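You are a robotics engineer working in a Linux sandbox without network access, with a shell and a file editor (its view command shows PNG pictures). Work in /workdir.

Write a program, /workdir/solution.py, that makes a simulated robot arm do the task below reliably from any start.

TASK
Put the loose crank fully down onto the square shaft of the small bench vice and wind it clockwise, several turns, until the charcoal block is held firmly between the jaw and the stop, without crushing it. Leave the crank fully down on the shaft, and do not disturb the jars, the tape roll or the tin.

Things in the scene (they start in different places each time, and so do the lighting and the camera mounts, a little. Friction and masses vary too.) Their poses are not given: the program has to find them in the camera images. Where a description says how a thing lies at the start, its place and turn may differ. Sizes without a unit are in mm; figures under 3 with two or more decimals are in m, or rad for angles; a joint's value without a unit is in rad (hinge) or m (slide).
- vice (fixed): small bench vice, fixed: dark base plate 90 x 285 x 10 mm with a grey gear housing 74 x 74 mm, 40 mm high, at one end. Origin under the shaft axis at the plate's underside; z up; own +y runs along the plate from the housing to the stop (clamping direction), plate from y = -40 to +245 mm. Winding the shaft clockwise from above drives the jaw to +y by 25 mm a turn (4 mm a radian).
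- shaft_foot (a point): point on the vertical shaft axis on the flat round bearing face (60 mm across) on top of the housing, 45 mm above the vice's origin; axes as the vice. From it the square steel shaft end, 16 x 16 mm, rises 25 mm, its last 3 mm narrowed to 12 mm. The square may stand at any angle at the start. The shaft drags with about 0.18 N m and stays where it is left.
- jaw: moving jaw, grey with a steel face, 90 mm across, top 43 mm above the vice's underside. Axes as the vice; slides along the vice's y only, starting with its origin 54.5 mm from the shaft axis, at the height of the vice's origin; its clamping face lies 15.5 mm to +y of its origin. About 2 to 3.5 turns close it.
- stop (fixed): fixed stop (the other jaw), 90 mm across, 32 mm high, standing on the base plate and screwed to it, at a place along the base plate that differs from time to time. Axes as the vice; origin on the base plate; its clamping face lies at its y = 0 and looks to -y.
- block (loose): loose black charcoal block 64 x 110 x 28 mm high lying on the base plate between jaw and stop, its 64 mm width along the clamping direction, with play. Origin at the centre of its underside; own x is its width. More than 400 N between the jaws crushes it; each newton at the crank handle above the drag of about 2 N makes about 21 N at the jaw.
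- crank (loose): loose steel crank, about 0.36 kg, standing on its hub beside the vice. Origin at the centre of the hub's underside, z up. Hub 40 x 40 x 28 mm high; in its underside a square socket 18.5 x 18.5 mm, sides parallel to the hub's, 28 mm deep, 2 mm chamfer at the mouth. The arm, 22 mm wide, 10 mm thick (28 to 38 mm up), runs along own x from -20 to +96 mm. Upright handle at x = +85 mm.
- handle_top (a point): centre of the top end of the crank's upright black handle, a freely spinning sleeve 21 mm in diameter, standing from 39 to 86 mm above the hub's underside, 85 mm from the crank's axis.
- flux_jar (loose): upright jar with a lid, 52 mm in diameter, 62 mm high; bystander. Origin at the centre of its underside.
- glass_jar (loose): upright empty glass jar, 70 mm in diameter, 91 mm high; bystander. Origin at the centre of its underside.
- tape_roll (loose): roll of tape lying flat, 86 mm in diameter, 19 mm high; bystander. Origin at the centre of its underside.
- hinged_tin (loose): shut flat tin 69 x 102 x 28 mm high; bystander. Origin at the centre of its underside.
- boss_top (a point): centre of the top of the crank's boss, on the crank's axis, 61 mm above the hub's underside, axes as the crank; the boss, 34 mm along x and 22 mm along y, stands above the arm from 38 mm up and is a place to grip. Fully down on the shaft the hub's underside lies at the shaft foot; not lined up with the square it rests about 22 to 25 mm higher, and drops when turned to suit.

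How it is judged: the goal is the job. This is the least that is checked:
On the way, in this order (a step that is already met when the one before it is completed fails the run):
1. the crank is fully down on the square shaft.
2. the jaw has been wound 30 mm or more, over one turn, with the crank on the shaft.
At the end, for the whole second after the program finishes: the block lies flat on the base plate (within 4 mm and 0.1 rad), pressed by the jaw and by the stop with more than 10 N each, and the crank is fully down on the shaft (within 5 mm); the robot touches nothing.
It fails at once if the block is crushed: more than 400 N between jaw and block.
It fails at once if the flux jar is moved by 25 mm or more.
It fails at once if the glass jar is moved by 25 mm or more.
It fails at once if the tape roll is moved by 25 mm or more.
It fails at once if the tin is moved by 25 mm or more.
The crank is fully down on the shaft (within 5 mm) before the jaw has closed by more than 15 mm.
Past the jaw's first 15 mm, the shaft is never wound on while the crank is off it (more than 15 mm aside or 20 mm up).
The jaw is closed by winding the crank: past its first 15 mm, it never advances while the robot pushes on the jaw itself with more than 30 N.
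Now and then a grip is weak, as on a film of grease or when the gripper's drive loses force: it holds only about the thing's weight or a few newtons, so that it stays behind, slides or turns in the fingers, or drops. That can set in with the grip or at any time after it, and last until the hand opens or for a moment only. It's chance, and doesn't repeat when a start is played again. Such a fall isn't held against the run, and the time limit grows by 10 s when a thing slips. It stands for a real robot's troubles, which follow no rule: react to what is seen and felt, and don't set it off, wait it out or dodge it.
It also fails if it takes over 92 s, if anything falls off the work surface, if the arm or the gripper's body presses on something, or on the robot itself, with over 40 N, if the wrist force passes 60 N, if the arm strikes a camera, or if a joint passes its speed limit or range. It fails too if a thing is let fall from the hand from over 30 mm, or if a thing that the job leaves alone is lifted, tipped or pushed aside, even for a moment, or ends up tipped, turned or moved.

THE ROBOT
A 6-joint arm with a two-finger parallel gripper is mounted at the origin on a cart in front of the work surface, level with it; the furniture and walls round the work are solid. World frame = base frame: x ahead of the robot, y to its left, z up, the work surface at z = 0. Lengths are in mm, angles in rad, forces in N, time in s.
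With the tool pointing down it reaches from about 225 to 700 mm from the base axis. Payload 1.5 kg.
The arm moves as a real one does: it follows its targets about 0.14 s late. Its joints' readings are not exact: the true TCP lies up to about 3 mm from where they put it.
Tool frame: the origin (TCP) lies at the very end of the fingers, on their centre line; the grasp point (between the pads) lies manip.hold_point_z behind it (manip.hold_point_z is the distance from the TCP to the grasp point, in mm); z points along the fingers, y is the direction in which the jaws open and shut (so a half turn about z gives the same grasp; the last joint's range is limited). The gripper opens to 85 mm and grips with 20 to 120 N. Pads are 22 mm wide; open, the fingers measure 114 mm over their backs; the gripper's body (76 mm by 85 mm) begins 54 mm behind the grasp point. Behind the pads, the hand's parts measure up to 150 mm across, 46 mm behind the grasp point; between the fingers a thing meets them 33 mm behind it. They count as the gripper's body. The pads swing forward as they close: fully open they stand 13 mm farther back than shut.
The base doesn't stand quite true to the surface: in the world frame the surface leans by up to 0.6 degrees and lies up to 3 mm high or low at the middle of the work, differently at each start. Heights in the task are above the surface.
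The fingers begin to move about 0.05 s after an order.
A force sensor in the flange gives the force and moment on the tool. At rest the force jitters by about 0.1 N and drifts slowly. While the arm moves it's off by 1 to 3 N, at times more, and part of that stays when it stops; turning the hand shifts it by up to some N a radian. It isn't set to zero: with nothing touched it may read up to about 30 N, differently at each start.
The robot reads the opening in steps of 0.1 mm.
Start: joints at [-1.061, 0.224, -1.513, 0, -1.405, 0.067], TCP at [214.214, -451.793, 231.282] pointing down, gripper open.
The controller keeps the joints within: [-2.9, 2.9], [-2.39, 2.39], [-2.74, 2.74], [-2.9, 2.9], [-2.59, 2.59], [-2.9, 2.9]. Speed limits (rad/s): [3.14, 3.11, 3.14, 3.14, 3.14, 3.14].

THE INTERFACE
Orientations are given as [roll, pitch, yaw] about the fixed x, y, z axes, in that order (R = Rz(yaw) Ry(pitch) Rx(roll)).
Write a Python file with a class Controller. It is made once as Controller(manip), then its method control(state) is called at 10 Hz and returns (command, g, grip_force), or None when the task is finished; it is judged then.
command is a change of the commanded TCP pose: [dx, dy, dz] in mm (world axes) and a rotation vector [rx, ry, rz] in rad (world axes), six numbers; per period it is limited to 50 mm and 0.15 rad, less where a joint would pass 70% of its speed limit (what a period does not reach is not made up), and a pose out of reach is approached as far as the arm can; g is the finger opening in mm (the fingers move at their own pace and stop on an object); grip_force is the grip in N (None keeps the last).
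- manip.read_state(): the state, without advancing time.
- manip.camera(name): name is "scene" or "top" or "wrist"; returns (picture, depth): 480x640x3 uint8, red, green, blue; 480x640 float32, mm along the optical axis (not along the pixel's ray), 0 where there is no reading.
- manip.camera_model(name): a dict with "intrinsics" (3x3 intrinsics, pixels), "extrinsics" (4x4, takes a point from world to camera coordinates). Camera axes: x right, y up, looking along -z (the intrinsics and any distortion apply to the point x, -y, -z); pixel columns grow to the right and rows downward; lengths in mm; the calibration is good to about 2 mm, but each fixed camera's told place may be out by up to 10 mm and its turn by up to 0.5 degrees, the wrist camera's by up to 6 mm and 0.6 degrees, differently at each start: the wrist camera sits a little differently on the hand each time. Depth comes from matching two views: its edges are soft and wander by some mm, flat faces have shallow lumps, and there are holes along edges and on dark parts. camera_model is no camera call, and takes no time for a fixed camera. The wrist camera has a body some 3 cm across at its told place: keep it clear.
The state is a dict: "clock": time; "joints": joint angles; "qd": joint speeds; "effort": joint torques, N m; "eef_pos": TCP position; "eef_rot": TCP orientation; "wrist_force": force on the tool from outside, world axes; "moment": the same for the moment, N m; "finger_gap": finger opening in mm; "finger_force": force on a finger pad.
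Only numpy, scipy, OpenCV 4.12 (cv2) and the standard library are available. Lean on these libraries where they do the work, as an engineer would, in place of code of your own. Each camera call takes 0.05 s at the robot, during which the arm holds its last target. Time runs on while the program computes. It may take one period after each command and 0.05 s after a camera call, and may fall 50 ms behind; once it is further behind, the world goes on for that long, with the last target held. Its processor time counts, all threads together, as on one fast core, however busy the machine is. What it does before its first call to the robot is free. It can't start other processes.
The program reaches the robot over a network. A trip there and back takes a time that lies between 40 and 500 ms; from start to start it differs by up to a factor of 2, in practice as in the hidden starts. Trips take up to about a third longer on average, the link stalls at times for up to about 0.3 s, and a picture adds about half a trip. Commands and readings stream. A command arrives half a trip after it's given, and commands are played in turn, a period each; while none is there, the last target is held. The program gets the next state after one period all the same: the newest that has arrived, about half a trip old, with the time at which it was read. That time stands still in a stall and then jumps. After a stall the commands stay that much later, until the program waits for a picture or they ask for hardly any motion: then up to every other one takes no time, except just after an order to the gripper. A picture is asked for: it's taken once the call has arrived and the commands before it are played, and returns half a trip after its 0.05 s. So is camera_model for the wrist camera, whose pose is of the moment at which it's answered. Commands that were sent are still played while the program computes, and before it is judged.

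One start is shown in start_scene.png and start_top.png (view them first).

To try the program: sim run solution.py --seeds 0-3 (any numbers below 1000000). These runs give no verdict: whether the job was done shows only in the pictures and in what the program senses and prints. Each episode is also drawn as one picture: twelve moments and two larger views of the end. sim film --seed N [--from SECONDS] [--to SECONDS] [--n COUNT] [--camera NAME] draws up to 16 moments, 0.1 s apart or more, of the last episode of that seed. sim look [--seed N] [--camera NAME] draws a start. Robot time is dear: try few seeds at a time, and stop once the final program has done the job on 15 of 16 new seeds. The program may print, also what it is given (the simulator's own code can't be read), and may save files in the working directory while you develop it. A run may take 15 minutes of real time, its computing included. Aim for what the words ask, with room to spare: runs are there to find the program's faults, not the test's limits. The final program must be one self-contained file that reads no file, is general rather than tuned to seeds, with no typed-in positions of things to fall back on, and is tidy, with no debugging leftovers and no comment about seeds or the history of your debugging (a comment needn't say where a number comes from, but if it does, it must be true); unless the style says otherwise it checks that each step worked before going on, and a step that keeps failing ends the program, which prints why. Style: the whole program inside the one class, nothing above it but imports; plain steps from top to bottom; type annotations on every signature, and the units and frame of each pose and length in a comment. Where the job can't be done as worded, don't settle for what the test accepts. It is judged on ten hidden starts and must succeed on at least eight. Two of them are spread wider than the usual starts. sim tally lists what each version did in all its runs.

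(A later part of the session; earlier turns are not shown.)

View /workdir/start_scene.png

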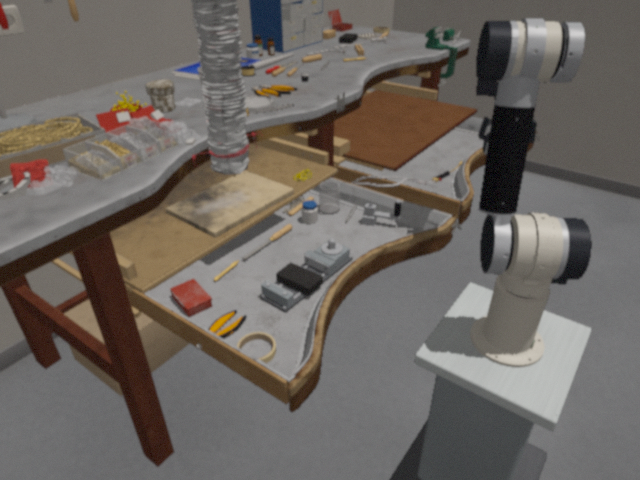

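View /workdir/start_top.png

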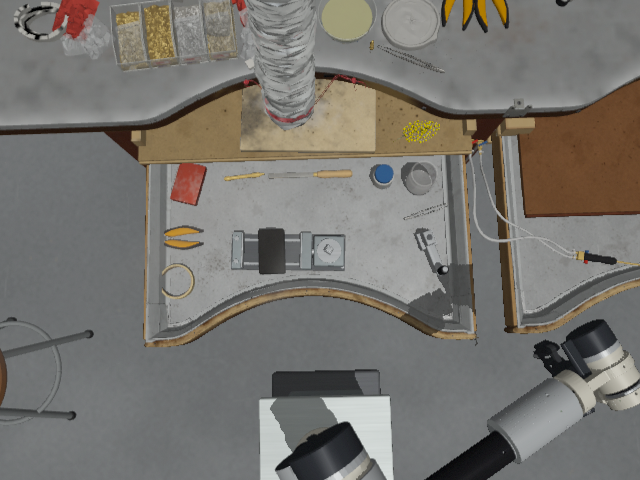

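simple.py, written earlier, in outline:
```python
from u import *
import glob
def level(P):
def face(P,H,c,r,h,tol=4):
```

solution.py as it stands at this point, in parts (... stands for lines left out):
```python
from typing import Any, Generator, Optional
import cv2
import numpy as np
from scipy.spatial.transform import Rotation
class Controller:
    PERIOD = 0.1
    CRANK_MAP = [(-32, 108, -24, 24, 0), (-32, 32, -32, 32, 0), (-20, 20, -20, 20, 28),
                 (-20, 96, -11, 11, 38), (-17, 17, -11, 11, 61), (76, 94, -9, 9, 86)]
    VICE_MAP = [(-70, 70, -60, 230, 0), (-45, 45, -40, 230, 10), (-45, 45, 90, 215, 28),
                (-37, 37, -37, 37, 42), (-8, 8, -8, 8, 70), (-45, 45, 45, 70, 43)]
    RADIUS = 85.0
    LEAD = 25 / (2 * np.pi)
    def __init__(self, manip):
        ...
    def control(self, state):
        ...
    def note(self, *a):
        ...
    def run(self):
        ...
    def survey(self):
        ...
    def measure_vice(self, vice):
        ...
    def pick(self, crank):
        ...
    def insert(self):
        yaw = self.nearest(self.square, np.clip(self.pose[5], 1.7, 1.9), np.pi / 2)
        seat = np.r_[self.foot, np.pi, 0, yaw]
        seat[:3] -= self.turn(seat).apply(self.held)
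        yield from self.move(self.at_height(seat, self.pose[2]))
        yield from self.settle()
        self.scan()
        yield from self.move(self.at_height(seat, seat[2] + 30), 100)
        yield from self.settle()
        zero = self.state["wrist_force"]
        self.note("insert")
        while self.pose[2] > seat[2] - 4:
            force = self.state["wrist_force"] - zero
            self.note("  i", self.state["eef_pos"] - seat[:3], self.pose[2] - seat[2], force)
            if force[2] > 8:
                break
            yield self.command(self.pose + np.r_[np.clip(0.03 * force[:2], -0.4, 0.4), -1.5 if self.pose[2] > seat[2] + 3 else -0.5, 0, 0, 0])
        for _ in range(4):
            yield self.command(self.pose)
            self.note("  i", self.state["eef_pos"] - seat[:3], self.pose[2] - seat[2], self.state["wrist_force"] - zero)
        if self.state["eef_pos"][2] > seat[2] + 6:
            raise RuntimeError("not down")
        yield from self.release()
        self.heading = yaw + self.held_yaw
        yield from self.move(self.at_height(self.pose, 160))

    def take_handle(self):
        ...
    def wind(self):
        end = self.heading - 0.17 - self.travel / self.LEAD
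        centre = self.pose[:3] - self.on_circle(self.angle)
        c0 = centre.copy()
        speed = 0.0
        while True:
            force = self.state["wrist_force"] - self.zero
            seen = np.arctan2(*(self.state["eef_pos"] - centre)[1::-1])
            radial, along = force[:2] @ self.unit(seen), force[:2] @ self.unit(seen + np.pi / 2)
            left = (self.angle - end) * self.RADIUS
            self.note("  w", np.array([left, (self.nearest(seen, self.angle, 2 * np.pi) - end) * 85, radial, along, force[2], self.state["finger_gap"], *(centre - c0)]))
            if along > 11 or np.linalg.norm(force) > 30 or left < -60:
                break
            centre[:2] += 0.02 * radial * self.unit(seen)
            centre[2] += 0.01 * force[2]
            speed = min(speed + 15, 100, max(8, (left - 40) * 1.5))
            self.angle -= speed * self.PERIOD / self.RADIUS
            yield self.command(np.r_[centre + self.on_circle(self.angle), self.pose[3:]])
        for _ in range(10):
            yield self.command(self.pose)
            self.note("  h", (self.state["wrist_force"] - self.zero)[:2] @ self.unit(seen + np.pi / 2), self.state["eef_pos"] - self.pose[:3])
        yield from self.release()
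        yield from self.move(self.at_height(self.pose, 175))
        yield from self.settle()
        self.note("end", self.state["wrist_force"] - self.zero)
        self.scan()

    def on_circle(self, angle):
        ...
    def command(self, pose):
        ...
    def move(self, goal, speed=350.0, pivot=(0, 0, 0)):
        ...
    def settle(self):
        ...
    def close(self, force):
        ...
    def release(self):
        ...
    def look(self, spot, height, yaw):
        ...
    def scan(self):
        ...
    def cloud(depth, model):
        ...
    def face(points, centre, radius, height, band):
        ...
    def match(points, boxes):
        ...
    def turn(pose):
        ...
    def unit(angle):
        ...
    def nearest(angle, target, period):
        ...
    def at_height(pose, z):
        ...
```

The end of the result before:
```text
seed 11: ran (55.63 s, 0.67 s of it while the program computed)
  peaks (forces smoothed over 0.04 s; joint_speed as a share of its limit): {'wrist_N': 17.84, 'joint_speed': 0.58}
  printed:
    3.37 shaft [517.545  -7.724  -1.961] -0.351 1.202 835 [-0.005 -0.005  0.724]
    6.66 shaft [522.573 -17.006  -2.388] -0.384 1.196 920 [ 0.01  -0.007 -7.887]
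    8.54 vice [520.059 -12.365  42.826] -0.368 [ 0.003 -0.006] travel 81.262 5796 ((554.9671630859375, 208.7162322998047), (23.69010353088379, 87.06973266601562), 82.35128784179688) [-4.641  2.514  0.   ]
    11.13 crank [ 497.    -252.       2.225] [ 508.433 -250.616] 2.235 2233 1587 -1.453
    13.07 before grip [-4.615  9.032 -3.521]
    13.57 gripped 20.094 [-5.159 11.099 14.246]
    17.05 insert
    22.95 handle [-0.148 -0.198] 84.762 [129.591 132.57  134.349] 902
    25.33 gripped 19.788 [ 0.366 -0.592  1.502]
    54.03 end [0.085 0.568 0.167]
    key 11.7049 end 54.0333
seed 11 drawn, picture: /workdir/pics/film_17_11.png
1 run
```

```bash
cd /workdir; grep -v "  w" data/r_11.7049.txt; grep "  w" data/r_11.7049.txt | awk 'NR<20 || NR%3==0 || NR>235'
```

View /workdir/pics/film_17_11.png

```text
3.37 shaft [517.545  -7.724  -1.961] -0.351 1.202 835 [-0.005 -0.005  0.724]
6.66 shaft [522.573 -17.006  -2.388] -0.384 1.196 920 [ 0.01  -0.007 -7.887]
8.54 vice [520.059 -12.365  42.826] -0.368 [ 0.003 -0.006] travel 81.262 5796 ((554.9671630859375, 208.7162322998047), (23.69010353088379, 87.06973266601562), 82.35128784179688) [-4.641  2.514  0.   ]
11.13 crank [ 497.    -252.       2.225] [ 508.433 -250.616] 2.235 2233 1587 -1.453
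13.07 before grip [-4.615  9.032 -3.521]
13.17   c 36.006 0.000 [-4.43   8.942 -3.359]
13.27   c 23.970 0.000 [-4.47   9.01  -3.559]
13.37   c 20.094 99.874 [-5.203 11.098 14.149]
13.47   c 20.094 99.873 [-5.237 11.158 14.295]
13.57   c 20.094 99.874 [-5.159 11.099 14.246]
13.57 gripped 20.094 [-5.159 11.099 14.246]
17.05 insert
17.05   i [ 0.28  -0.037 30.871] 30.000 [0. 0. 0.]
17.15   i [ 0.277  0.027 30.867] 28.500 [ 0.084 -0.09   0.086]
17.25   i [ 0.385  0.035 30.456] 27.000 [ 0.06  -0.358  0.105]
17.35   i [ 0.068  0.019 28.746] 25.500 [ 0.028 -0.186 -0.104]
17.45   i [-0.037  0.012 27.159] 24.000 [ 0.143 -0.679 -0.224]
17.55   i [ 0.044  0.017 25.751] 22.500 [ 1.13  -0.177 -0.157]
17.65   i [ 0.08   0.017 24.316] 21.000 [ 1.026 -0.079 -0.274]
17.75   i [ 0.106  0.019 22.853] 19.500 [ 0.713 -0.154  1.54 ]
17.85   i [ 0.273  0.044 21.419] 18.000 [0.418 0.411 0.433]
17.95   i [ 0.275  0.051 19.91 ] 16.500 [0.439 0.794 0.483]
18.05   i [ 0.277  0.051 18.402] 15.000 [0.691 0.532 0.177]
18.15   i [ 0.278  0.055 16.898] 13.500 [ 0.381  0.337 -0.037]
18.25   i [ 0.277  0.054 15.393] 12.000 [ 1.051  1.096 -0.195]
18.35   i [ 0.285  0.056 13.891] 10.500 [0.986 0.607 0.189]
18.45   i [ 0.294  0.054 12.389] 9.000 [ 0.162  0.878 -0.543]
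18.55   i [ 0.307  0.055 10.881] 7.500 [0.75  0.785 0.192]
18.65   i [0.32  0.055 9.375] 6.000 [0.67  1.057 0.305]
18.75   i [0.33  0.053 7.873] 4.500 [0.677 1.313 0.75 ]
18.85   i [0.345 0.054 6.372] 3.000 [0.691 1.192 0.639]
18.95   i [0.36  0.052 4.875] 2.500 [0.547 1.015 0.54 ]
19.05   i [0.331 0.052 3.64 ] 2.000 [0.588 1.178 0.18 ]
19.15   i [0.369 0.052 2.998] 1.500 [0.555 1.294 0.419]
19.25   i [0.412 0.047 2.523] 1.000 [0.684 0.747 0.29 ]
19.35   i [0.43  0.05  2.024] 0.500 [0.531 0.759 0.265]
19.45   i [0.442 0.049 1.514] 0.000 [0.378 0.921 0.149]
19.55   i [0.484 0.035 1.212] -0.500 [-0.468  0.587  5.533]
19.65   i [0.729 0.024 1.181] -1.000 [-0.559 -0.086  8.474]
19.75   i [0.957 0.025 1.143] -1.000 [-1.675 -0.342 13.087]
19.85   i [1.083 0.028 1.13 ] -1.000 [-2.121 -0.404 14.318]
19.95   i [1.082 0.028 1.129] -1.000 [-2.134 -0.385 14.481]
20.05   i [1.081 0.023 1.131] -1.000 [-2.198 -0.409 14.349]
22.95 handle [-0.148 -0.198] 84.762 [129.591 132.57  134.349] 902
24.93   c 36.006 0.000 [-7.137  8.496 -4.354]
25.03   c 23.970 0.000 [-7.08   8.77  -4.693]
25.13   c 19.788 32.436 [-7.044  8.612 -2.983]
25.23   c 19.788 32.417 [-7.064  8.179 -2.868]
25.33   c 19.788 32.416 [-7.058  7.991 -2.916]
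25.33 gripped 19.788 [ 0.366 -0.592  1.502]
50.63   h 11.878 [2.629 3.08  1.116]
50.73   h 11.881 [2.231 2.558 1.137]
50.83   h 12.108 [2.008 2.278 1.171]
50.93   h 11.840 [1.934 2.163 1.186]
51.03   h 12.045 [1.928 2.153 1.187]
51.13   h 12.016 [1.924 2.152 1.184]
51.23   h 11.959 [1.925 2.151 1.187]
51.33   h 12.042 [1.923 2.154 1.185]
51.43   h 12.002 [1.923 2.152 1.186]
51.53   h 11.959 [1.925 2.154 1.186]
54.03 end [0.085 0.568 0.167]
25.33   w [1750.497 1750.014   -0.418   -0.556    1.502   19.788    0.       0.       0.   ]
25.43   w [1748.997 1750.016   -0.319   -0.629    1.476   19.788   -0.003   -0.008    0.015]
25.53   w [1745.997 1750.041    1.792   -0.246    5.923   19.788   -0.005   -0.014    0.03 ]
25.63   w [1741.497 1749.726    4.245   -0.22    11.049   19.788    0.008    0.02     0.089]
25.73   w [1735.497 1747.645    0.269    1.017   10.586   19.788    0.039    0.099    0.2  ]
25.83   w [1727.997 1742.763    0.434    0.994    8.725   19.788    0.041    0.104    0.305]
25.93   w [1718.997 1736.374    2.035    0.704    8.149   19.788    0.045    0.111    0.393]
26.03   w [1708.997 1729.006    1.682    3.048    7.606   19.788    0.066    0.146    0.474]
26.13   w [1698.997 1720.465    2.09     3.462    8.287   19.788    0.085    0.174    0.55 ]
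26.23   w [1688.997 1710.936    1.535    1.964    8.075   19.788    0.113    0.205    0.633]
26.33   w [1678.997 1701.178    2.585    2.333    7.719   19.788    0.135    0.226    0.714]
26.43   w [1668.997 1691.373    3.069    2.374    7.539   19.788    0.177    0.256    0.791]
26.53   w [1658.997 1681.536    3.716    2.674    7.154   19.788    0.231    0.286    0.866]
26.63   w [1648.997 1671.653    3.416    2.754    6.775   19.788    0.3      0.314    0.938]
26.73   w [1638.997 1661.683    5.761    3.317    5.763   19.788    0.365    0.333    1.006]
26.83   w [1628.997 1651.518    7.291    3.025    5.541   19.788    0.479    0.351    1.063]
26.93   w [1618.997 1641.25     6.357    3.81     6.41    19.788    0.625    0.357    1.119]
27.03   w [1608.997 1631.421    3.158    3.274    6.889   19.788    0.752    0.346    1.183]
27.13   w [1598.997 1621.522    3.852    2.501    8.834   19.788    0.813    0.334    1.252]
27.33   w [1578.997 1601.339    2.918    2.626    6.046   19.788    0.963    0.275    1.415]
27.63   w [1548.997 1570.8      4.729    2.17     6.738   19.788    1.096    0.17     1.598]
27.93   w [1518.997 1540.105    2.671    2.843    5.791   19.788    1.211   -0.014    1.792]
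28.23   w [1488.997 1509.248    3.908    2.795    5.896   19.788    1.238   -0.168    1.974]
28.53   w [1458.997 1478.284   -5.85     1.845    0.38    19.788    1.261   -0.163    2.103]
28.83   w [1428.997 1447.122   -5.469    2.757   -7.339   19.788    1.421    0.097    2.023]
29.13   w [1398.997 1418.387    0.579    1.689   -5.889   19.788    1.671    0.296    1.81 ]
29.43   w [1368.997 1388.389    2.87     2.55    -3.187   19.788    1.582    0.271    1.676]
29.73   w [1338.997 1358.858   -4.725    1.327   -6.455   19.788    1.569    0.255    1.532]
30.03   w [1308.997 1328.254    5.702    2.279    0.97    19.788    1.63     0.249    1.429]
30.33   w [1278.997 1297.721    3.381    2.764    0.268   19.788    1.407    0.448    1.453]
30.63   w [1248.997 1267.283    4.156    2.034   -2.351   19.788    1.29     0.69     1.451]
30.93   w [1218.997 1238.547   -3.968    1.619   -5.466   19.788    1.283    0.582    1.355]
31.23   w [1188.997 1208.251   -1.912    2.602   -4.346   19.788    1.236    0.368    1.219]
31.53   w [1158.997 1177.721   -1.985    3.298   -2.831   19.788    1.154    0.248    1.092]
31.83   w [1128.997 1147.638   -2.662    3.566   -3.104   19.788    1.062    0.18     1.   ]
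32.13   w [1098.997 1117.585   -0.765    2.875   -2.491   19.788    0.9      0.133    0.889]
32.43   w [1068.997 1088.123   -5.832    2.854   -1.394   19.788    0.719    0.158    0.802]
32.73   w [1038.997 1059.069   -6.936    2.433   -3.078   19.788    0.392    0.303    0.737]
33.03   w [1008.997 1029.962   -6.315    1.993   -3.958   19.788    0.115    0.566    0.648]
33.33   w [ 978.997 1000.859   -5.267    2.896   -3.666   19.788   -0.046    0.881    0.534]
33.63   w [948.997 971.433  -1.937   2.835  -4.622  19.788  -0.084   1.143   0.417]
33.93   w [918.997 941.729  -5.882   2.084  -5.823  19.788   0.      1.468   0.234]
34.23   w [888.997 910.166   0.147   2.336  -3.918  19.788   0.116   1.662   0.059]
34.53   w [858.997 878.906   5.968   1.922   1.691  19.788  -0.011   1.588   0.013]
34.83   w [828.997 848.012   3.658   1.915   0.63   19.788  -0.344   1.499   0.038]
35.13   w [798.997 818.457  -7.547   1.452  -6.897  19.788  -0.188   1.454  -0.074]
35.43   w [768.997 789.399  -4.51    2.716  -4.341  19.788   0.171   1.284  -0.261]
35.73   w [738.997 758.356   0.264   1.936   1.66   19.788   0.296   1.169  -0.337]
36.03   w [708.997 727.721  -3.32    2.069   0.49   19.788   0.275   1.23   -0.262]
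36.33   w [678.997 698.806  -3.65    2.285   0.534  19.788   0.288   0.917  -0.246]
36.63   w [648.997 669.608  -3.743   1.895   1.737  19.788   0.224   0.7    -0.222]
36.93   w [618.997 639.109  -2.341   2.92    1.332  19.788   0.092   0.521  -0.162]
37.23   w [588.997 607.942   0.673   2.863   1.59   19.788   0.039   0.48   -0.136]
37.53   w [558.997 577.31    4.671   2.302   2.168  19.788   0.167   0.5    -0.084]
37.83   w [528.997 547.805  -1.426   3.668   3.823  19.788   0.298   0.492   0.009]
38.13   w [498.997 517.422   0.43    3.249  -0.038  19.788   0.258   0.512   0.087]
38.43   w [468.997 487.494  -1.503   2.898  -1.113  19.788   0.226   0.556   0.069]
38.73   w [438.997 457.695  -1.968   2.788  -2.94   19.788   0.178   0.69    0.041]
39.03   w [408.997 427.891  -8.319   3.953  -5.531  19.788   0.179   0.867  -0.028]
39.33   w [378.997 398.613  -8.542   2.9    -3.885  19.788   0.352   1.371  -0.179]
39.63   w [348.997 372.49   -7.933   2.652  -5.324  19.788   0.649   1.77   -0.324]
39.93   w [318.997 348.722   3.05    2.603   0.399  19.788   0.865   1.939  -0.443]
40.23   w [288.997 317.251   5.012   1.94    4.683  19.788   0.598   1.865  -0.366]
40.53   w [258.997 287.416  -5.029   1.095  -3.977  19.788   0.571   1.843  -0.357]
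40.83   w [228.997 256.852   0.044   2.194   2.625  19.788   0.763   1.766  -0.422]
41.13   w [198.997 225.987   1.969   1.711   4.538  19.788   0.718   1.817  -0.308]
41.43   w [168.997 195.851  -1.426   1.761   2.6    19.788   0.661   1.947  -0.165]
41.73   w [138.997 166.942  -5.439   2.337   1.518  19.788   0.672   1.666  -0.097]
42.03   w [108.997 137.615  -3.897   3.306   2.076  19.788   0.594   1.368  -0.035]
42.33   w [ 82.625 108.377  -4.352   2.777   3.63   19.788   0.476   1.194   0.038]
42.63   w [66.177 81.863 -2.084  2.077  1.874 19.788  0.336  1.089  0.124]
42.93   w [56.076 65.203 -0.5    3.01   0.431 19.788  0.28   1.065  0.155]
43.23   w [49.873 55.289  0.867  2.62  -0.068 19.788  0.273  1.063  0.154]
43.53   w [46.063 49.192  2.404  2.418 -0.122 19.788  0.335  1.068  0.148]
43.83   w [43.554 45.436  2.946  2.791  0.821 19.788  0.473  1.071  0.155]
44.13   w [41.154 43.046  1.258  3.209 -0.265 19.788  0.594  1.069  0.169]
44.43   w [38.754 40.667 -0.731  2.669  0.289 19.788  0.622  1.069  0.178]
44.73   w [36.354 38.327 -1.634  3.017 -0.63  19.788  0.548  1.074  0.178]
45.03   w [33.954 36.033 -3.966  2.691 -1.038 19.788  0.402  1.089  0.156]
45.33   w [31.554 33.776 -4.628  2.797 -0.299 19.788  0.131  1.123  0.116]
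45.63   w [29.154 31.354 -2.225  2.947  3.315 19.788 -0.114  1.161  0.144]
45.93   w [26.754 28.753  0.104  2.843  0.407 19.788 -0.196  1.176  0.205]
46.23   w [24.354 26.312  1.267  2.474 -0.245 19.788 -0.162  1.168  0.209]
46.53   w [21.954 23.912  1.827  2.582  0.124 19.788 -0.081  1.148  0.203]
46.83   w [19.554 21.504  1.451  2.589 -0.013 19.788  0.034  1.117  0.207]
47.13   w [17.154 19.103  1.44   2.668  0.458 19.788  0.116  1.091  0.212]
47.43   w [14.754 16.704  0.566  2.678  0.112 19.788  0.196  1.065  0.225]
47.73   w [12.354 14.303  0.594  3.006  0.276 19.788  0.23   1.052  0.234]
48.03   w [ 9.954 11.903  0.214  3.184 -0.358 19.788  0.26   1.04   0.235]
48.33   w [ 7.554  9.506 -0.082  2.691 -0.117 19.788  0.264  1.038  0.222]
48.63   w [ 5.154  7.185 -0.27   3.503 -0.171 19.788  0.249  1.045  0.215]
48.83   w [ 3.554  5.857 -0.696  4.05  -0.509 19.788  0.238  1.05   0.208]
48.93   w [ 2.754  5.13  -0.752  4.716 -0.504 19.788  0.226  1.057  0.203]
49.03   w [ 1.954  4.376 -1.059  5.317 -0.826 19.788  0.213  1.064  0.198]
49.13   w [ 1.154  3.615 -1.073  6.057 -0.579 19.788  0.194  1.074  0.19 ]
49.23   w [ 0.354  2.9   -1.205  6.351 -0.568 19.788  0.175  1.084  0.184]
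49.33   w [-0.446  2.258 -1.381  6.797 -0.549 19.788  0.154  1.096  0.179]
49.43   w [-1.246  1.619 -1.023  7.229 -1.015 19.788  0.13   1.109  0.173]
49.53   w [-2.046  0.995 -1.003  7.441 -0.971 19.788  0.112  1.119  0.163]
49.63   w [-2.846  0.343 -1.484  7.805 -0.964 19.788  0.095  1.13   0.153]
49.73   w [-3.646 -0.273 -1.207  7.73  -0.737 19.788  0.07   1.145  0.144]
49.83   w [-4.446 -0.929 -1.523  8.466 -1.455 19.788  0.049  1.157  0.136]
49.93   w [-5.246 -1.531 -0.956  9.255 -1.532 19.788  0.023  1.173  0.122]
50.03   w [-6.046 -2.201 -1.378  9.51  -1.61  19.788  0.007  1.183  0.106]
50.13   w [-6.846 -2.812 -0.884  9.761 -1.596 19.788 -0.017  1.198  0.09 ]
50.23   w [-7.646 -3.45  -0.577 10.348 -1.753 19.788 -0.031  1.208  0.074]
50.33   w [-8.446 -4.103 -0.689 10.316 -1.576 19.788 -0.041  1.214  0.057]
50.43   w [-9.246 -4.719 -0.988 10.994 -2.043 19.788 -0.052  1.222  0.041]
50.53   w [-10.046  -5.357  -0.596  11.628  -1.604  19.788  -0.069   1.233   0.021]
```

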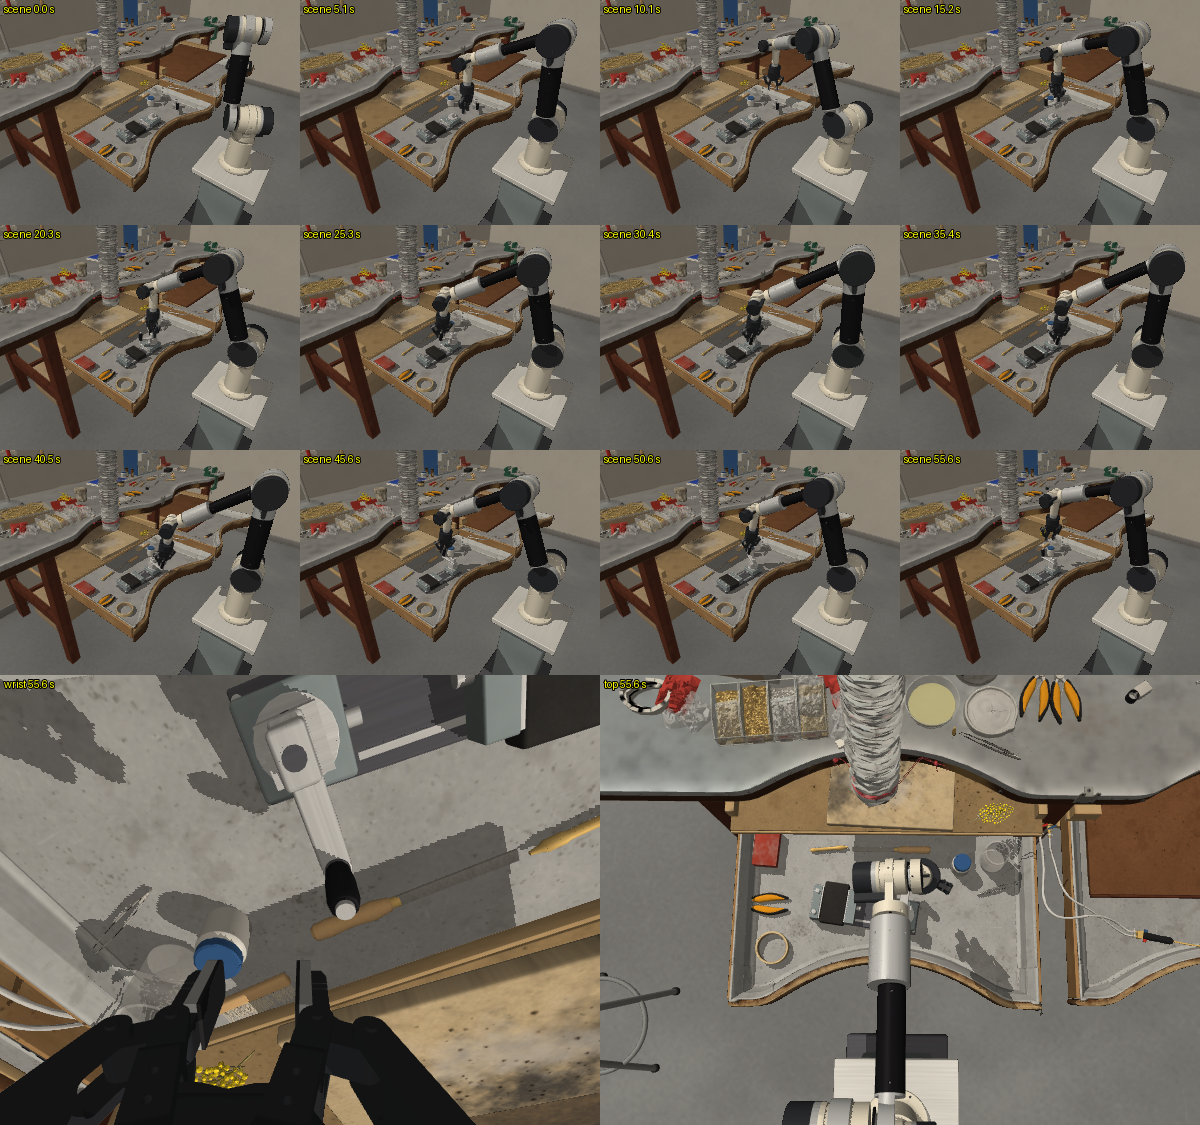

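```bash
cd /workdir; python3 -c "
from simple import *
d=pickle.load(open('data/r_11.7049.pkl','rb'));V=d['vars'];print(V)
for st,p,o in d['log'][-32:-16]:
    R=Rot.from_euler('xyz',st['eef_rot']);g=st['eef_pos']-R.apply([0,0,18.7]);print(round(st['clock'],2),g,st['finger_gap'],st['wrist_force']-V['zero'])
pic=d['pics'][-1];P=cloud(*pic[1:3])-Rot.from_euler('xyz',pic[3]['eef_rot']).apply(V['camera_error']);pl,sd=level(P);H=P[...,2]-P[...,:2]@pl[:2]-pl[2]
c,Q,h=face(P,H,g[:2],30,133,1.5);print(c,len(Q),np.median(h))
c2,Q,h=face(P,H,V['foot'][:2],24,106,2);print(c2,len(Q),np.median(h))
print(85*np.angle(((c-V['foot'][:2])@[1,1j])/np.exp(1j*V['angle'])))
cv2.imwrite('m.png',np.vstack([np.hstack([p[0][...,::-1],col(cloud(*p[1:3])[...,2],0,200)]) for p in d['pics'][-3:]]))
"
```

View /workdir/m.png

```text
{'opening': 36.0, 'camera_error': array([-4.641,  2.514,  0.   ]), 'pose': array([591.232, -65.49 , 175.   ,   3.142,   0.25 ,   2.676]), 'camera_place': array([  85.18 ,   21.651, -142.505]), 'foot': array([520.059, -12.365,  42.826]), 'square': np.float64(-0.36804113254193577), 'slope': array([ 0.003, -0.006]), 'travel': np.float64(81.26167918586421), 'held': array([-5.   , -0.   , 37.727]), 'held_yaw': np.float64(0.0), 'heading': np.float64(1.2027551942529608), 'angle': np.float64(-19.508725313174057), 'zero': array([-7.424,  8.583, -4.418])}
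50.93 [588.953 -61.328 118.895] 19.788 [ 6.279 10.052 -2.126]
51.03 [588.946 -61.338 118.896] 19.788 [ 6.355 10.249 -2.154]
51.13 [588.943 -61.339 118.894] 19.788 [ 6.508 10.108 -1.861]
51.23 [588.944 -61.34  118.896] 19.788 [ 6.263 10.208 -1.949]
51.33 [588.942 -61.338 118.895] 19.788 [ 6.302 10.282 -2.194]
51.43 [588.942 -61.339 118.896] 19.788 [ 6.386 10.175 -1.766]
51.53 [588.943 -61.337 118.895] 19.788 [ 6.249 10.218 -2.256]
51.63 [588.943 -61.341 118.896] 19.788 [ 6.302 10.135 -2.077]
51.73 [588.922 -61.354 118.885] 20.400000000000002 [ 5.776 10.105 -1.79 ]
51.83 [588.203 -62.224 118.328] 34.374 [ 2.16   3.504 -2.915]
51.93 [588.005 -62.721 118.184] 36.00599999999999 [ 2.463  5.587 -2.855]
52.03 [588.006 -62.753 118.19 ] 36.00599999999999 [ 2.685  5.611 -3.02 ]
52.13 [587.52  -62.8   119.296] 36.00599999999999 [ 4.124  5.933 -5.945]
52.23 [584.537 -63.121 123.964] 36.00599999999999 [ 4.599  7.325 -8.788]
52.33 [583.987 -63.277 137.258] 36.00599999999999 [ 2.733  5.813 -5.756]
52.43 [584.895 -64.153 156.375] 36.00599999999999 [ 0.986 -0.719 -1.716]
[nan nan] 0 nan
[519.041 -11.197] 2480 105.90266524043206
nan
/workdir/simple.py:11: RuntimeWarning: Mean of empty slice.
  k=(np.linalg.norm(P[...,:2]-c,axis=-1)<r)&(abs(H-h)<tol);c=P[k][:,:2].mean(0)
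numpy/_core/_methods.py:136: RuntimeWarning: invalid value encountered in divide
  ret = um.true_divide(
numpy/_core/fromnumeric.py:3860: RuntimeWarning: Mean of empty slice.
  return _methods._mean(a, axis=axis, dtype=dtype,
numpy/_core/_methods.py:144: RuntimeWarning: invalid value encountered in scalar divide
  ret = ret.dtype.type(ret / rcount)
```

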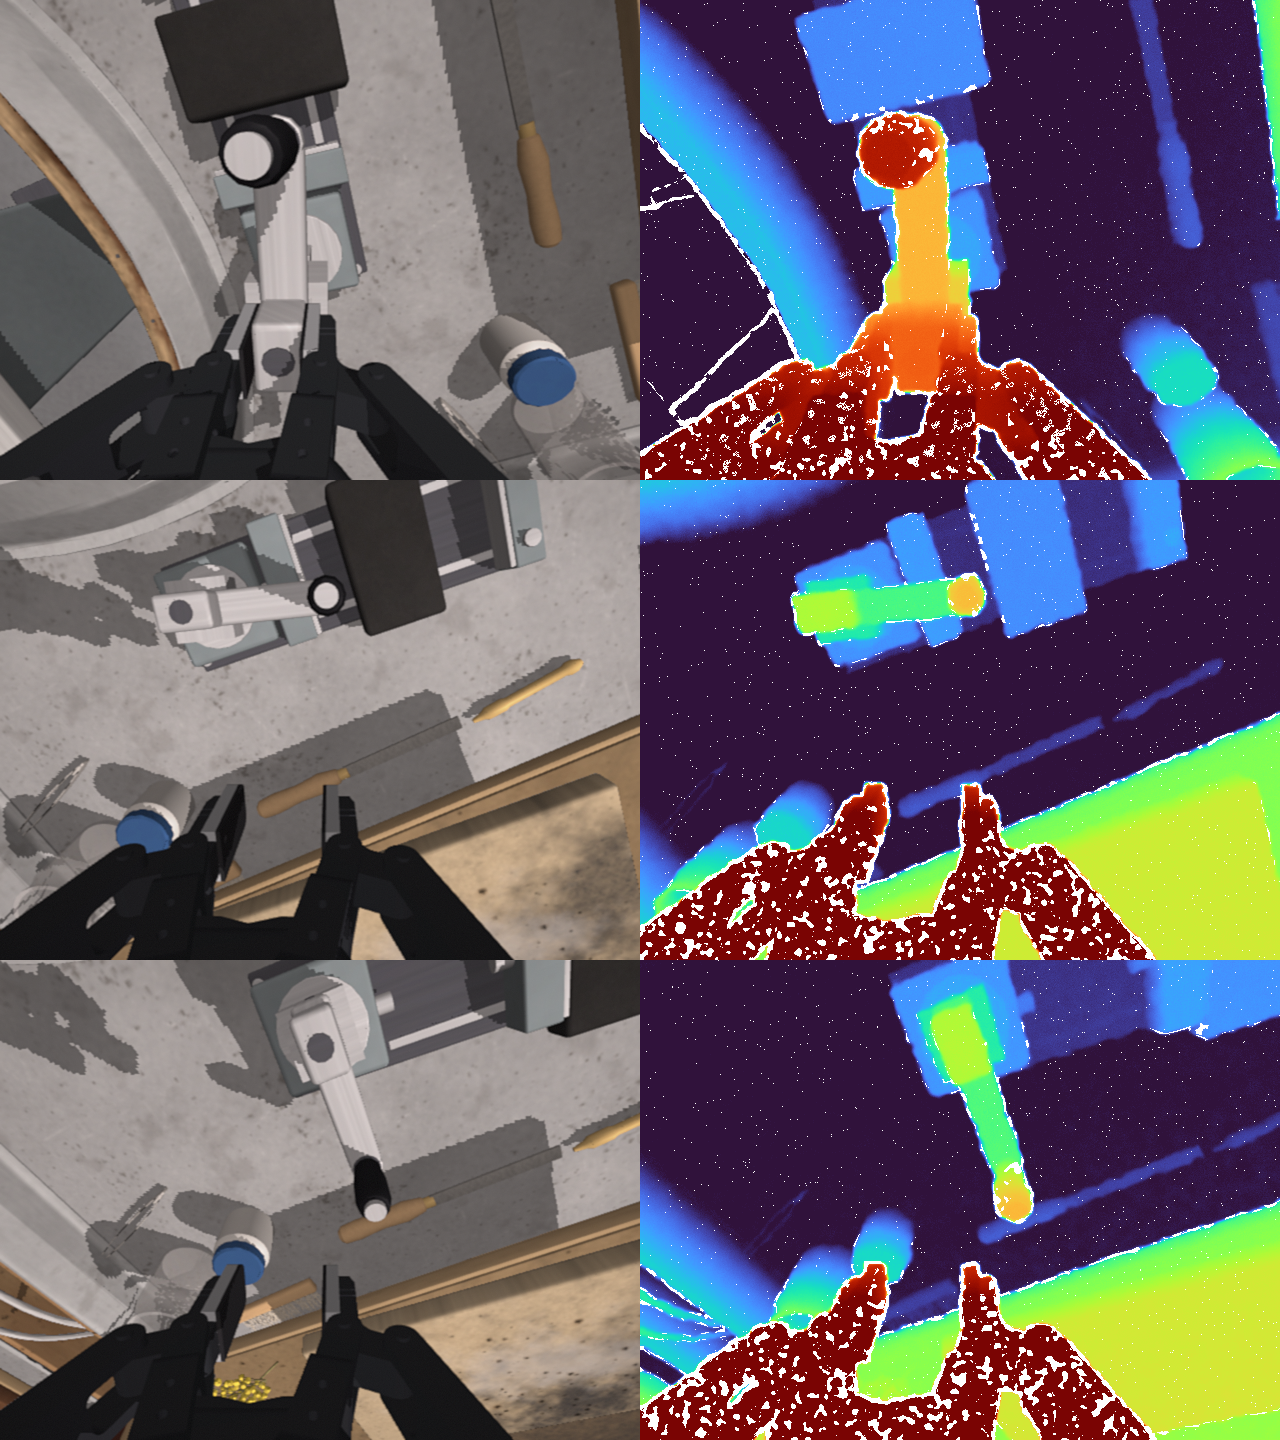

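```bash
cd /workdir; python3 - <<'E'
s=open('solution.py').read()
a=s.index("        for _ in range(10):\n            yield self.command(self.pose)\n            self.note(\"  h\"")
b=s.index("        yield from self.release()\n        yield from self.move(self.at_height(self.pose, 175))")
s=s[:a]+'''        for d, n in ((0, 10), (1, 18), (0, 5), (-1, 18), (0, 5), (1, 30), (0, 5), (-1, 30), (0, 5), (1, 14), (0, 5)):
          for _ in range(n):
            self.angle += d / 85
            yield self.command(np.r_[centre + self.on_circle(self.angle), self.pose[3:]])
            seen = np.arctan2(*(self.state["eef_pos"] - centre)[1::-1])
            f = self.state["wrist_force"] - self.zero
            self.note("  h", d, (self.nearest(seen, self.angle, 2 * np.pi) - end) * 85, f[:2] @ self.unit(seen + np.pi / 2), f[:2] @ self.unit(seen), f[2])
'''+s[b:]
s=s.replace("max(8, (left - 40) * 1.5)","max(12, (left - 30) * 1.5)")
open('exp.py','w').write(s+open('devtail.py').read())
E
sim run exp.py --seeds 5; grep "  w" data/r_0.2411.txt | tail -35;  grep "  h" data/r_0.2411.txt
```

```text
seed 5: ran (61.31 s, 0.87 s of it while the program computed)
  peaks (forces smoothed over 0.04 s; joint_speed as a share of its limit): {'wrist_N': 18.21, 'joint_speed': 0.49}
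  printed:
    3.83 shaft [611.249  18.107  -0.704] 0.024 0.003 920 [-0.002  0.005  0.42 ]
    7.16 shaft [616.183  26.466  -1.272] 0.003 1.562 898 [-0.001  0.007 -0.955]
    8.92 vice [613.716  22.286  44.012] 0.013 [-0.001  0.006] travel 67.147 5634 ((629.4612426757812, 239.91519165039062), (24.177217483520508, 87.58682250976562), 85.24919128417969) [4.179 2.467 0.   ]
    11.57 crank [ 489.    -296.       1.833] [ 487.62  -291.484] 1.827 2363 1663 -3.830
    13.48 before grip [  3.353 -15.17   -1.593]
    13.98 gripped 20.094 [  2.367 -13.954  16.391]
    17.82 insert
    23.62 handle [0.136 0.309] 85.307 [129.688 132.399 134.486] 1035
    26.08 gripped 19.890 [ 0.111 -0.73  -0.542]
    59.68 end [-0.022 -0.191 -0.171]
    key 0.2411 end 59.6833
seed 5 drawn, picture: /workdir/pics/film_18_5.png
1 run
40.48   w [55.405 64.576 -7.983  2.447 -3.777 19.89   0.514  0.121 -0.045]
40.58   w [51.594 59.705 -8.015  2.888 -4.096 19.89   0.599  0.256 -0.083]
40.68   w [48.355 55.576 -8.918  2.955 -3.398 19.89   0.693  0.386 -0.124]
40.78   w [45.602 52.085 -7.102  3.304 -3.497 19.89   0.803  0.526 -0.158]
40.88   w [43.262 49.125 -6.458  2.921 -3.015 19.89   0.896  0.633 -0.193]
40.98   w [41.272 46.62  -6.83   3.706 -3.153 19.89   0.984  0.728 -0.223]
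41.08   w [39.581 44.5   -6.124  2.521 -2.65  19.89   1.08   0.826 -0.254]
41.18   w [38.144 42.701 -6.054  2.902 -2.449 19.89   1.168  0.911 -0.281]
41.28   w [36.923 41.18  -5.972  2.923 -2.643 19.89   1.256  0.993 -0.305]
41.38   w [35.723 39.888 -4.906  2.905 -1.757 19.89   1.345  1.073 -0.332]
41.48   w [34.523 38.738 -4.795  3.063 -1.796 19.89   1.419  1.137 -0.349]
41.58   w [33.323 37.631 -4.171  3.278 -2.012 19.89   1.493  1.199 -0.367]
41.68   w [32.123 36.423 -1.53   3.068 -0.524 19.89   1.557  1.252 -0.387]
41.78   w [30.923 35.019  2.499  3.313  2.57  19.89   1.581  1.271 -0.393]
41.88   w [29.723 33.538  5.858  2.543  4.293 19.89   1.541  1.241 -0.367]
41.98   w [28.523 32.186  6.463  2.856  4.914 19.89   1.447  1.171 -0.324]
42.08   w [27.323 30.878  6.016  2.735  4.277 19.89   1.343  1.095 -0.275]
42.18   w [26.123 29.557  5.672  2.941  4.284 19.89   1.244  1.026 -0.232]
42.28   w [24.923 28.226  4.633  2.752  2.989 19.89   1.15   0.963 -0.189]
42.38   w [23.723 26.866  4.383  2.79   2.488 19.89   1.072  0.912 -0.159]
42.48   w [22.523 25.438  5.262  2.966  2.773 19.89   0.998  0.865 -0.134]
42.58   w [21.323 24.101  4.585  2.559  3.083 19.89   0.908  0.811 -0.107]
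42.68   w [20.123 22.833  3.782  3.072  2.448 19.89   0.829  0.765 -0.076]
42.78   w [18.923 21.627  3.49   4.215  2.069 19.89   0.763  0.727 -0.051]
42.88   w [17.723 20.476  2.849  4.95   0.811 19.89   0.702  0.694 -0.031]
42.98   w [16.523 19.358  1.796  5.305  0.148 19.89   0.652  0.667 -0.023]
43.08   w [15.323 18.259  1.02   6.236 -0.315 19.89   0.62   0.651 -0.021]
43.18   w [14.123 17.18   0.597  7.243 -1.007 19.89   0.601  0.642 -0.024]
43.28   w [12.923 16.12   0.151  7.783 -1.089 19.89   0.591  0.636 -0.034]
43.38   w [11.723 15.076 -0.457  8.563 -1.835 19.89   0.588  0.635 -0.045]
43.48   w [10.523 14.052 -0.908  8.788 -1.603 19.89   0.596  0.639 -0.064]
43.58   w [ 9.323 13.032 -1.07   9.457 -2.048 19.89   0.613  0.646 -0.08 ]
43.68   w [ 8.123 12.019 -0.664 10.786 -1.848 19.89   0.633  0.655 -0.1  ]
43.78   w [ 6.923 11.051 -0.51  10.92  -1.656 19.89   0.645  0.66  -0.119]
43.88   w [ 5.723 10.041 -0.656 11.584 -1.608 19.89   0.654  0.663 -0.135]
43.98   h 0 9.100 12.532 -0.882 -1.488
44.08   h 0 8.473 12.521 -0.471 -1.790
44.18   h 0 8.362 12.868 -0.618 -1.853
44.28   h 0 8.358 12.789 -0.704 -1.698
44.38   h 0 8.360 12.823 -0.731 -1.831
44.48   h 0 8.358 12.740 -0.571 -1.655
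44.58   h 0 8.358 12.747 -0.582 -1.766
44.68   h 0 8.357 12.789 -0.784 -1.706
44.78   h 0 8.357 12.730 -0.724 -1.729
44.88   h 0 8.358 12.845 -0.635 -1.618
44.98   h 1 8.359 12.738 -0.604 -1.777
45.08   h 1 8.359 12.799 -0.930 -1.715
45.18   h 1 8.361 12.594 -0.481 -1.755
45.28   h 1 8.356 12.627 -1.012 -2.048
45.38   h 1 8.367 12.150 -1.249 -1.622
45.48   h 1 8.835 9.378 -3.241 -2.933
45.58   h 1 9.500 8.310 -4.236 -4.042
45.68   h 1 10.274 7.861 -5.421 -5.346
45.78   h 1 10.847 7.365 -6.369 -5.317
45.88   h 1 11.505 6.698 -7.620 -6.129
45.98   h 1 12.312 5.829 -7.431 -8.450
46.08   h 1 13.175 5.246 -6.278 -6.419
46.18   h 1 14.065 4.658 -5.922 -5.752
46.28   h 1 14.965 4.530 -4.806 -5.261
46.38   h 1 15.870 4.113 -4.268 -4.813
46.48   h 1 16.771 3.857 -3.755 -4.429
46.58   h 1 17.784 2.884 -2.304 -3.489
46.68   h 1 19.860 1.973 2.981 -0.216
46.78   h 0 21.922 1.350 2.833 0.759
46.88   h 0 23.108 0.682 3.018 0.842
46.98   h 0 23.580 0.409 3.453 1.044
47.08   h 0 23.775 0.337 3.728 1.171
47.18   h 0 23.878 0.279 3.800 1.005
47.28   h -1 23.928 0.198 4.031 1.177
47.38   h -1 23.927 0.274 3.945 1.261
47.48   h -1 23.927 0.190 3.894 1.471
47.58   h -1 23.927 0.150 3.995 1.253
47.68   h -1 23.264 1.241 7.123 2.767
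47.78   h -1 22.503 3.090 9.051 5.032
47.88   h -1 21.858 3.582 10.413 7.892
47.98   h -1 21.014 4.071 9.462 6.486
48.08   h -1 20.135 5.180 8.985 6.034
48.18   h -1 19.272 6.109 9.787 5.929
48.28   h -1 18.396 6.609 9.054 5.815
48.38   h -1 17.524 7.501 9.670 5.794
48.48   h -1 16.663 7.900 9.912 5.715
48.58   h -1 15.803 8.267 9.820 6.209
48.68   h -1 14.942 8.912 9.594 5.810
48.78   h -1 14.080 9.278 10.447 5.733
48.88   h -1 13.251 10.346 10.468 5.504
48.98   h -1 12.382 10.658 10.873 5.710
49.08   h 0 11.544 10.146 10.643 5.992
49.18   h 0 11.036 11.276 10.640 5.683
49.28   h 0 10.938 11.357 10.698 5.621
49.38   h 0 10.933 11.564 10.791 5.675
49.48   h 0 10.934 11.497 10.846 5.667
49.58   h 1 10.933 11.731 11.105 5.474
49.68   h 1 10.933 11.590 11.031 5.679
49.78   h 1 10.933 11.466 10.919 5.725
49.88   h 1 10.934 11.376 10.672 5.882
49.98   h 1 10.930 11.182 10.437 6.183
50.08   h 1 11.338 8.356 6.915 4.007
50.18   h 1 11.867 7.130 4.905 2.420
50.28   h 1 12.435 6.339 1.810 1.445
50.38   h 1 12.860 5.652 -0.693 0.729
50.48   h 1 13.508 4.946 -1.631 -3.245
50.58   h 1 14.271 5.239 -2.291 -3.908
50.68   h 1 15.156 3.693 -0.810 -2.466
50.78   h 1 16.294 3.816 -0.401 -1.787
50.88   h 1 17.540 3.280 0.438 -1.012
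50.98   h 1 18.715 2.410 0.641 -0.474
51.08   h 1 19.854 1.828 1.675 0.380
51.18   h 1 20.964 1.803 2.221 0.939
51.28   h 1 21.999 0.801 2.568 1.655
51.38   h 1 23.012 0.221 2.597 1.366
51.48   h 1 24.031 -0.235 3.256 1.497
51.58   h 1 25.053 -0.619 3.206 2.060
51.68   h 1 26.084 -0.321 2.692 1.767
51.78   h 1 27.115 -0.578 2.597 1.104
51.88   h 1 28.138 -0.302 2.367 0.768
51.98   h 1 29.156 -0.484 2.410 0.473
52.08   h 1 30.178 -0.177 2.435 0.502
52.18   h 1 31.205 -0.270 1.948 -0.187
52.28   h 1 32.240 0.037 1.960 -0.616
52.38   h 1 33.279 0.107 1.396 -0.590
52.48   h 1 34.318 0.384 1.106 -1.058
52.58   h 0 35.358 -0.417 1.465 -1.346
52.68   h 0 35.987 -0.205 1.103 -1.093
52.78   h 0 36.099 -0.053 0.898 -1.151
52.88   h 0 36.098 0.121 0.967 -1.024
52.98   h 0 36.099 -0.020 0.999 -1.287
53.08   h -1 36.099 0.017 0.971 -1.000
53.18   h -1 36.099 -0.020 1.015 -0.963
53.28   h -1 36.099 0.089 1.038 -1.241
53.38   h -1 36.099 0.343 1.048 -1.091
53.48   h -1 35.486 1.110 3.738 2.597
53.58   h -1 33.573 0.501 3.266 3.137
53.68   h -1 31.594 0.830 2.963 2.596
53.77   h -1 30.189 1.273 3.309 2.616
53.88   h -1 28.790 1.250 3.767 2.168
53.98   h -1 27.641 1.191 3.925 2.169
54.08   h -1 26.571 1.131 3.746 2.390
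54.18   h -1 25.544 0.776 3.449 1.924
54.28   h -1 24.557 0.969 3.652 1.781
54.38   h -1 23.659 2.055 3.172 1.643
54.48   h -1 22.809 2.784 3.158 1.209
54.58   h -1 21.948 3.774 2.119 0.069
54.68   h -1 20.996 4.699 2.462 -0.048
54.78   h -1 20.036 5.330 2.508 0.182
54.84   h -1 19.570 5.350 2.591 0.150
54.84   h -1 19.570 5.350 2.591 0.150
55.08   h -1 17.844 6.481 2.417 -0.421
55.18   h -1 17.349 7.298 2.390 -0.295
55.28   h -1 16.577 7.895 2.571 -1.113
55.38   h -1 15.797 8.135 1.861 -1.027
55.48   h -1 14.869 8.412 1.713 -0.983
55.58   h -1 14.016 9.414 2.098 -0.566
55.68   h -1 13.173 9.636 1.651 -0.930
55.78   h -1 12.311 10.112 1.842 -1.622
55.88   h -1 11.486 10.513 1.386 -1.543
55.98   h -1 10.616 11.173 1.798 -1.213
56.08   h 0 9.802 11.737 1.261 -1.462
56.18   h 0 8.957 12.157 2.111 -1.633
56.27   h 0 8.529 12.559 1.632 -1.819
56.38   h 0 8.438 12.811 1.496 -1.686
56.48   h 0 8.437 12.817 1.403 -1.609
56.58   h 1 8.435 12.856 1.448 -1.635
56.68   h 1 8.435 12.792 1.571 -1.599
56.78   h 1 8.434 12.505 1.539 -1.701
56.88   h 1 8.434 12.589 1.480 -1.338
56.98   h 1 8.428 12.646 0.953 -1.230
57.08   h 1 8.457 11.796 0.763 -1.844
57.18   h 1 8.991 9.177 -0.260 -2.641
57.28   h 1 9.667 8.065 -1.382 -3.770
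57.38   h 1 10.453 7.125 -2.491 -4.888
57.48   h 1 10.991 6.757 -3.938 -4.776
57.58   h 1 11.690 6.311 -4.205 -5.912
57.68   h 1 12.507 5.602 -4.916 -7.743
57.78   h 1 13.343 5.296 -4.039 -6.067
57.88   h 1 14.291 5.077 -3.246 -5.538
57.98   h 0 15.197 4.459 -2.354 -5.000
58.08   h 0 16.270 3.839 0.672 -3.385
58.18   h 0 17.994 2.670 4.491 -0.487
58.28   h 0 19.139 2.303 5.867 1.015
58.38   h 0 19.352 2.290 4.959 0.569
```

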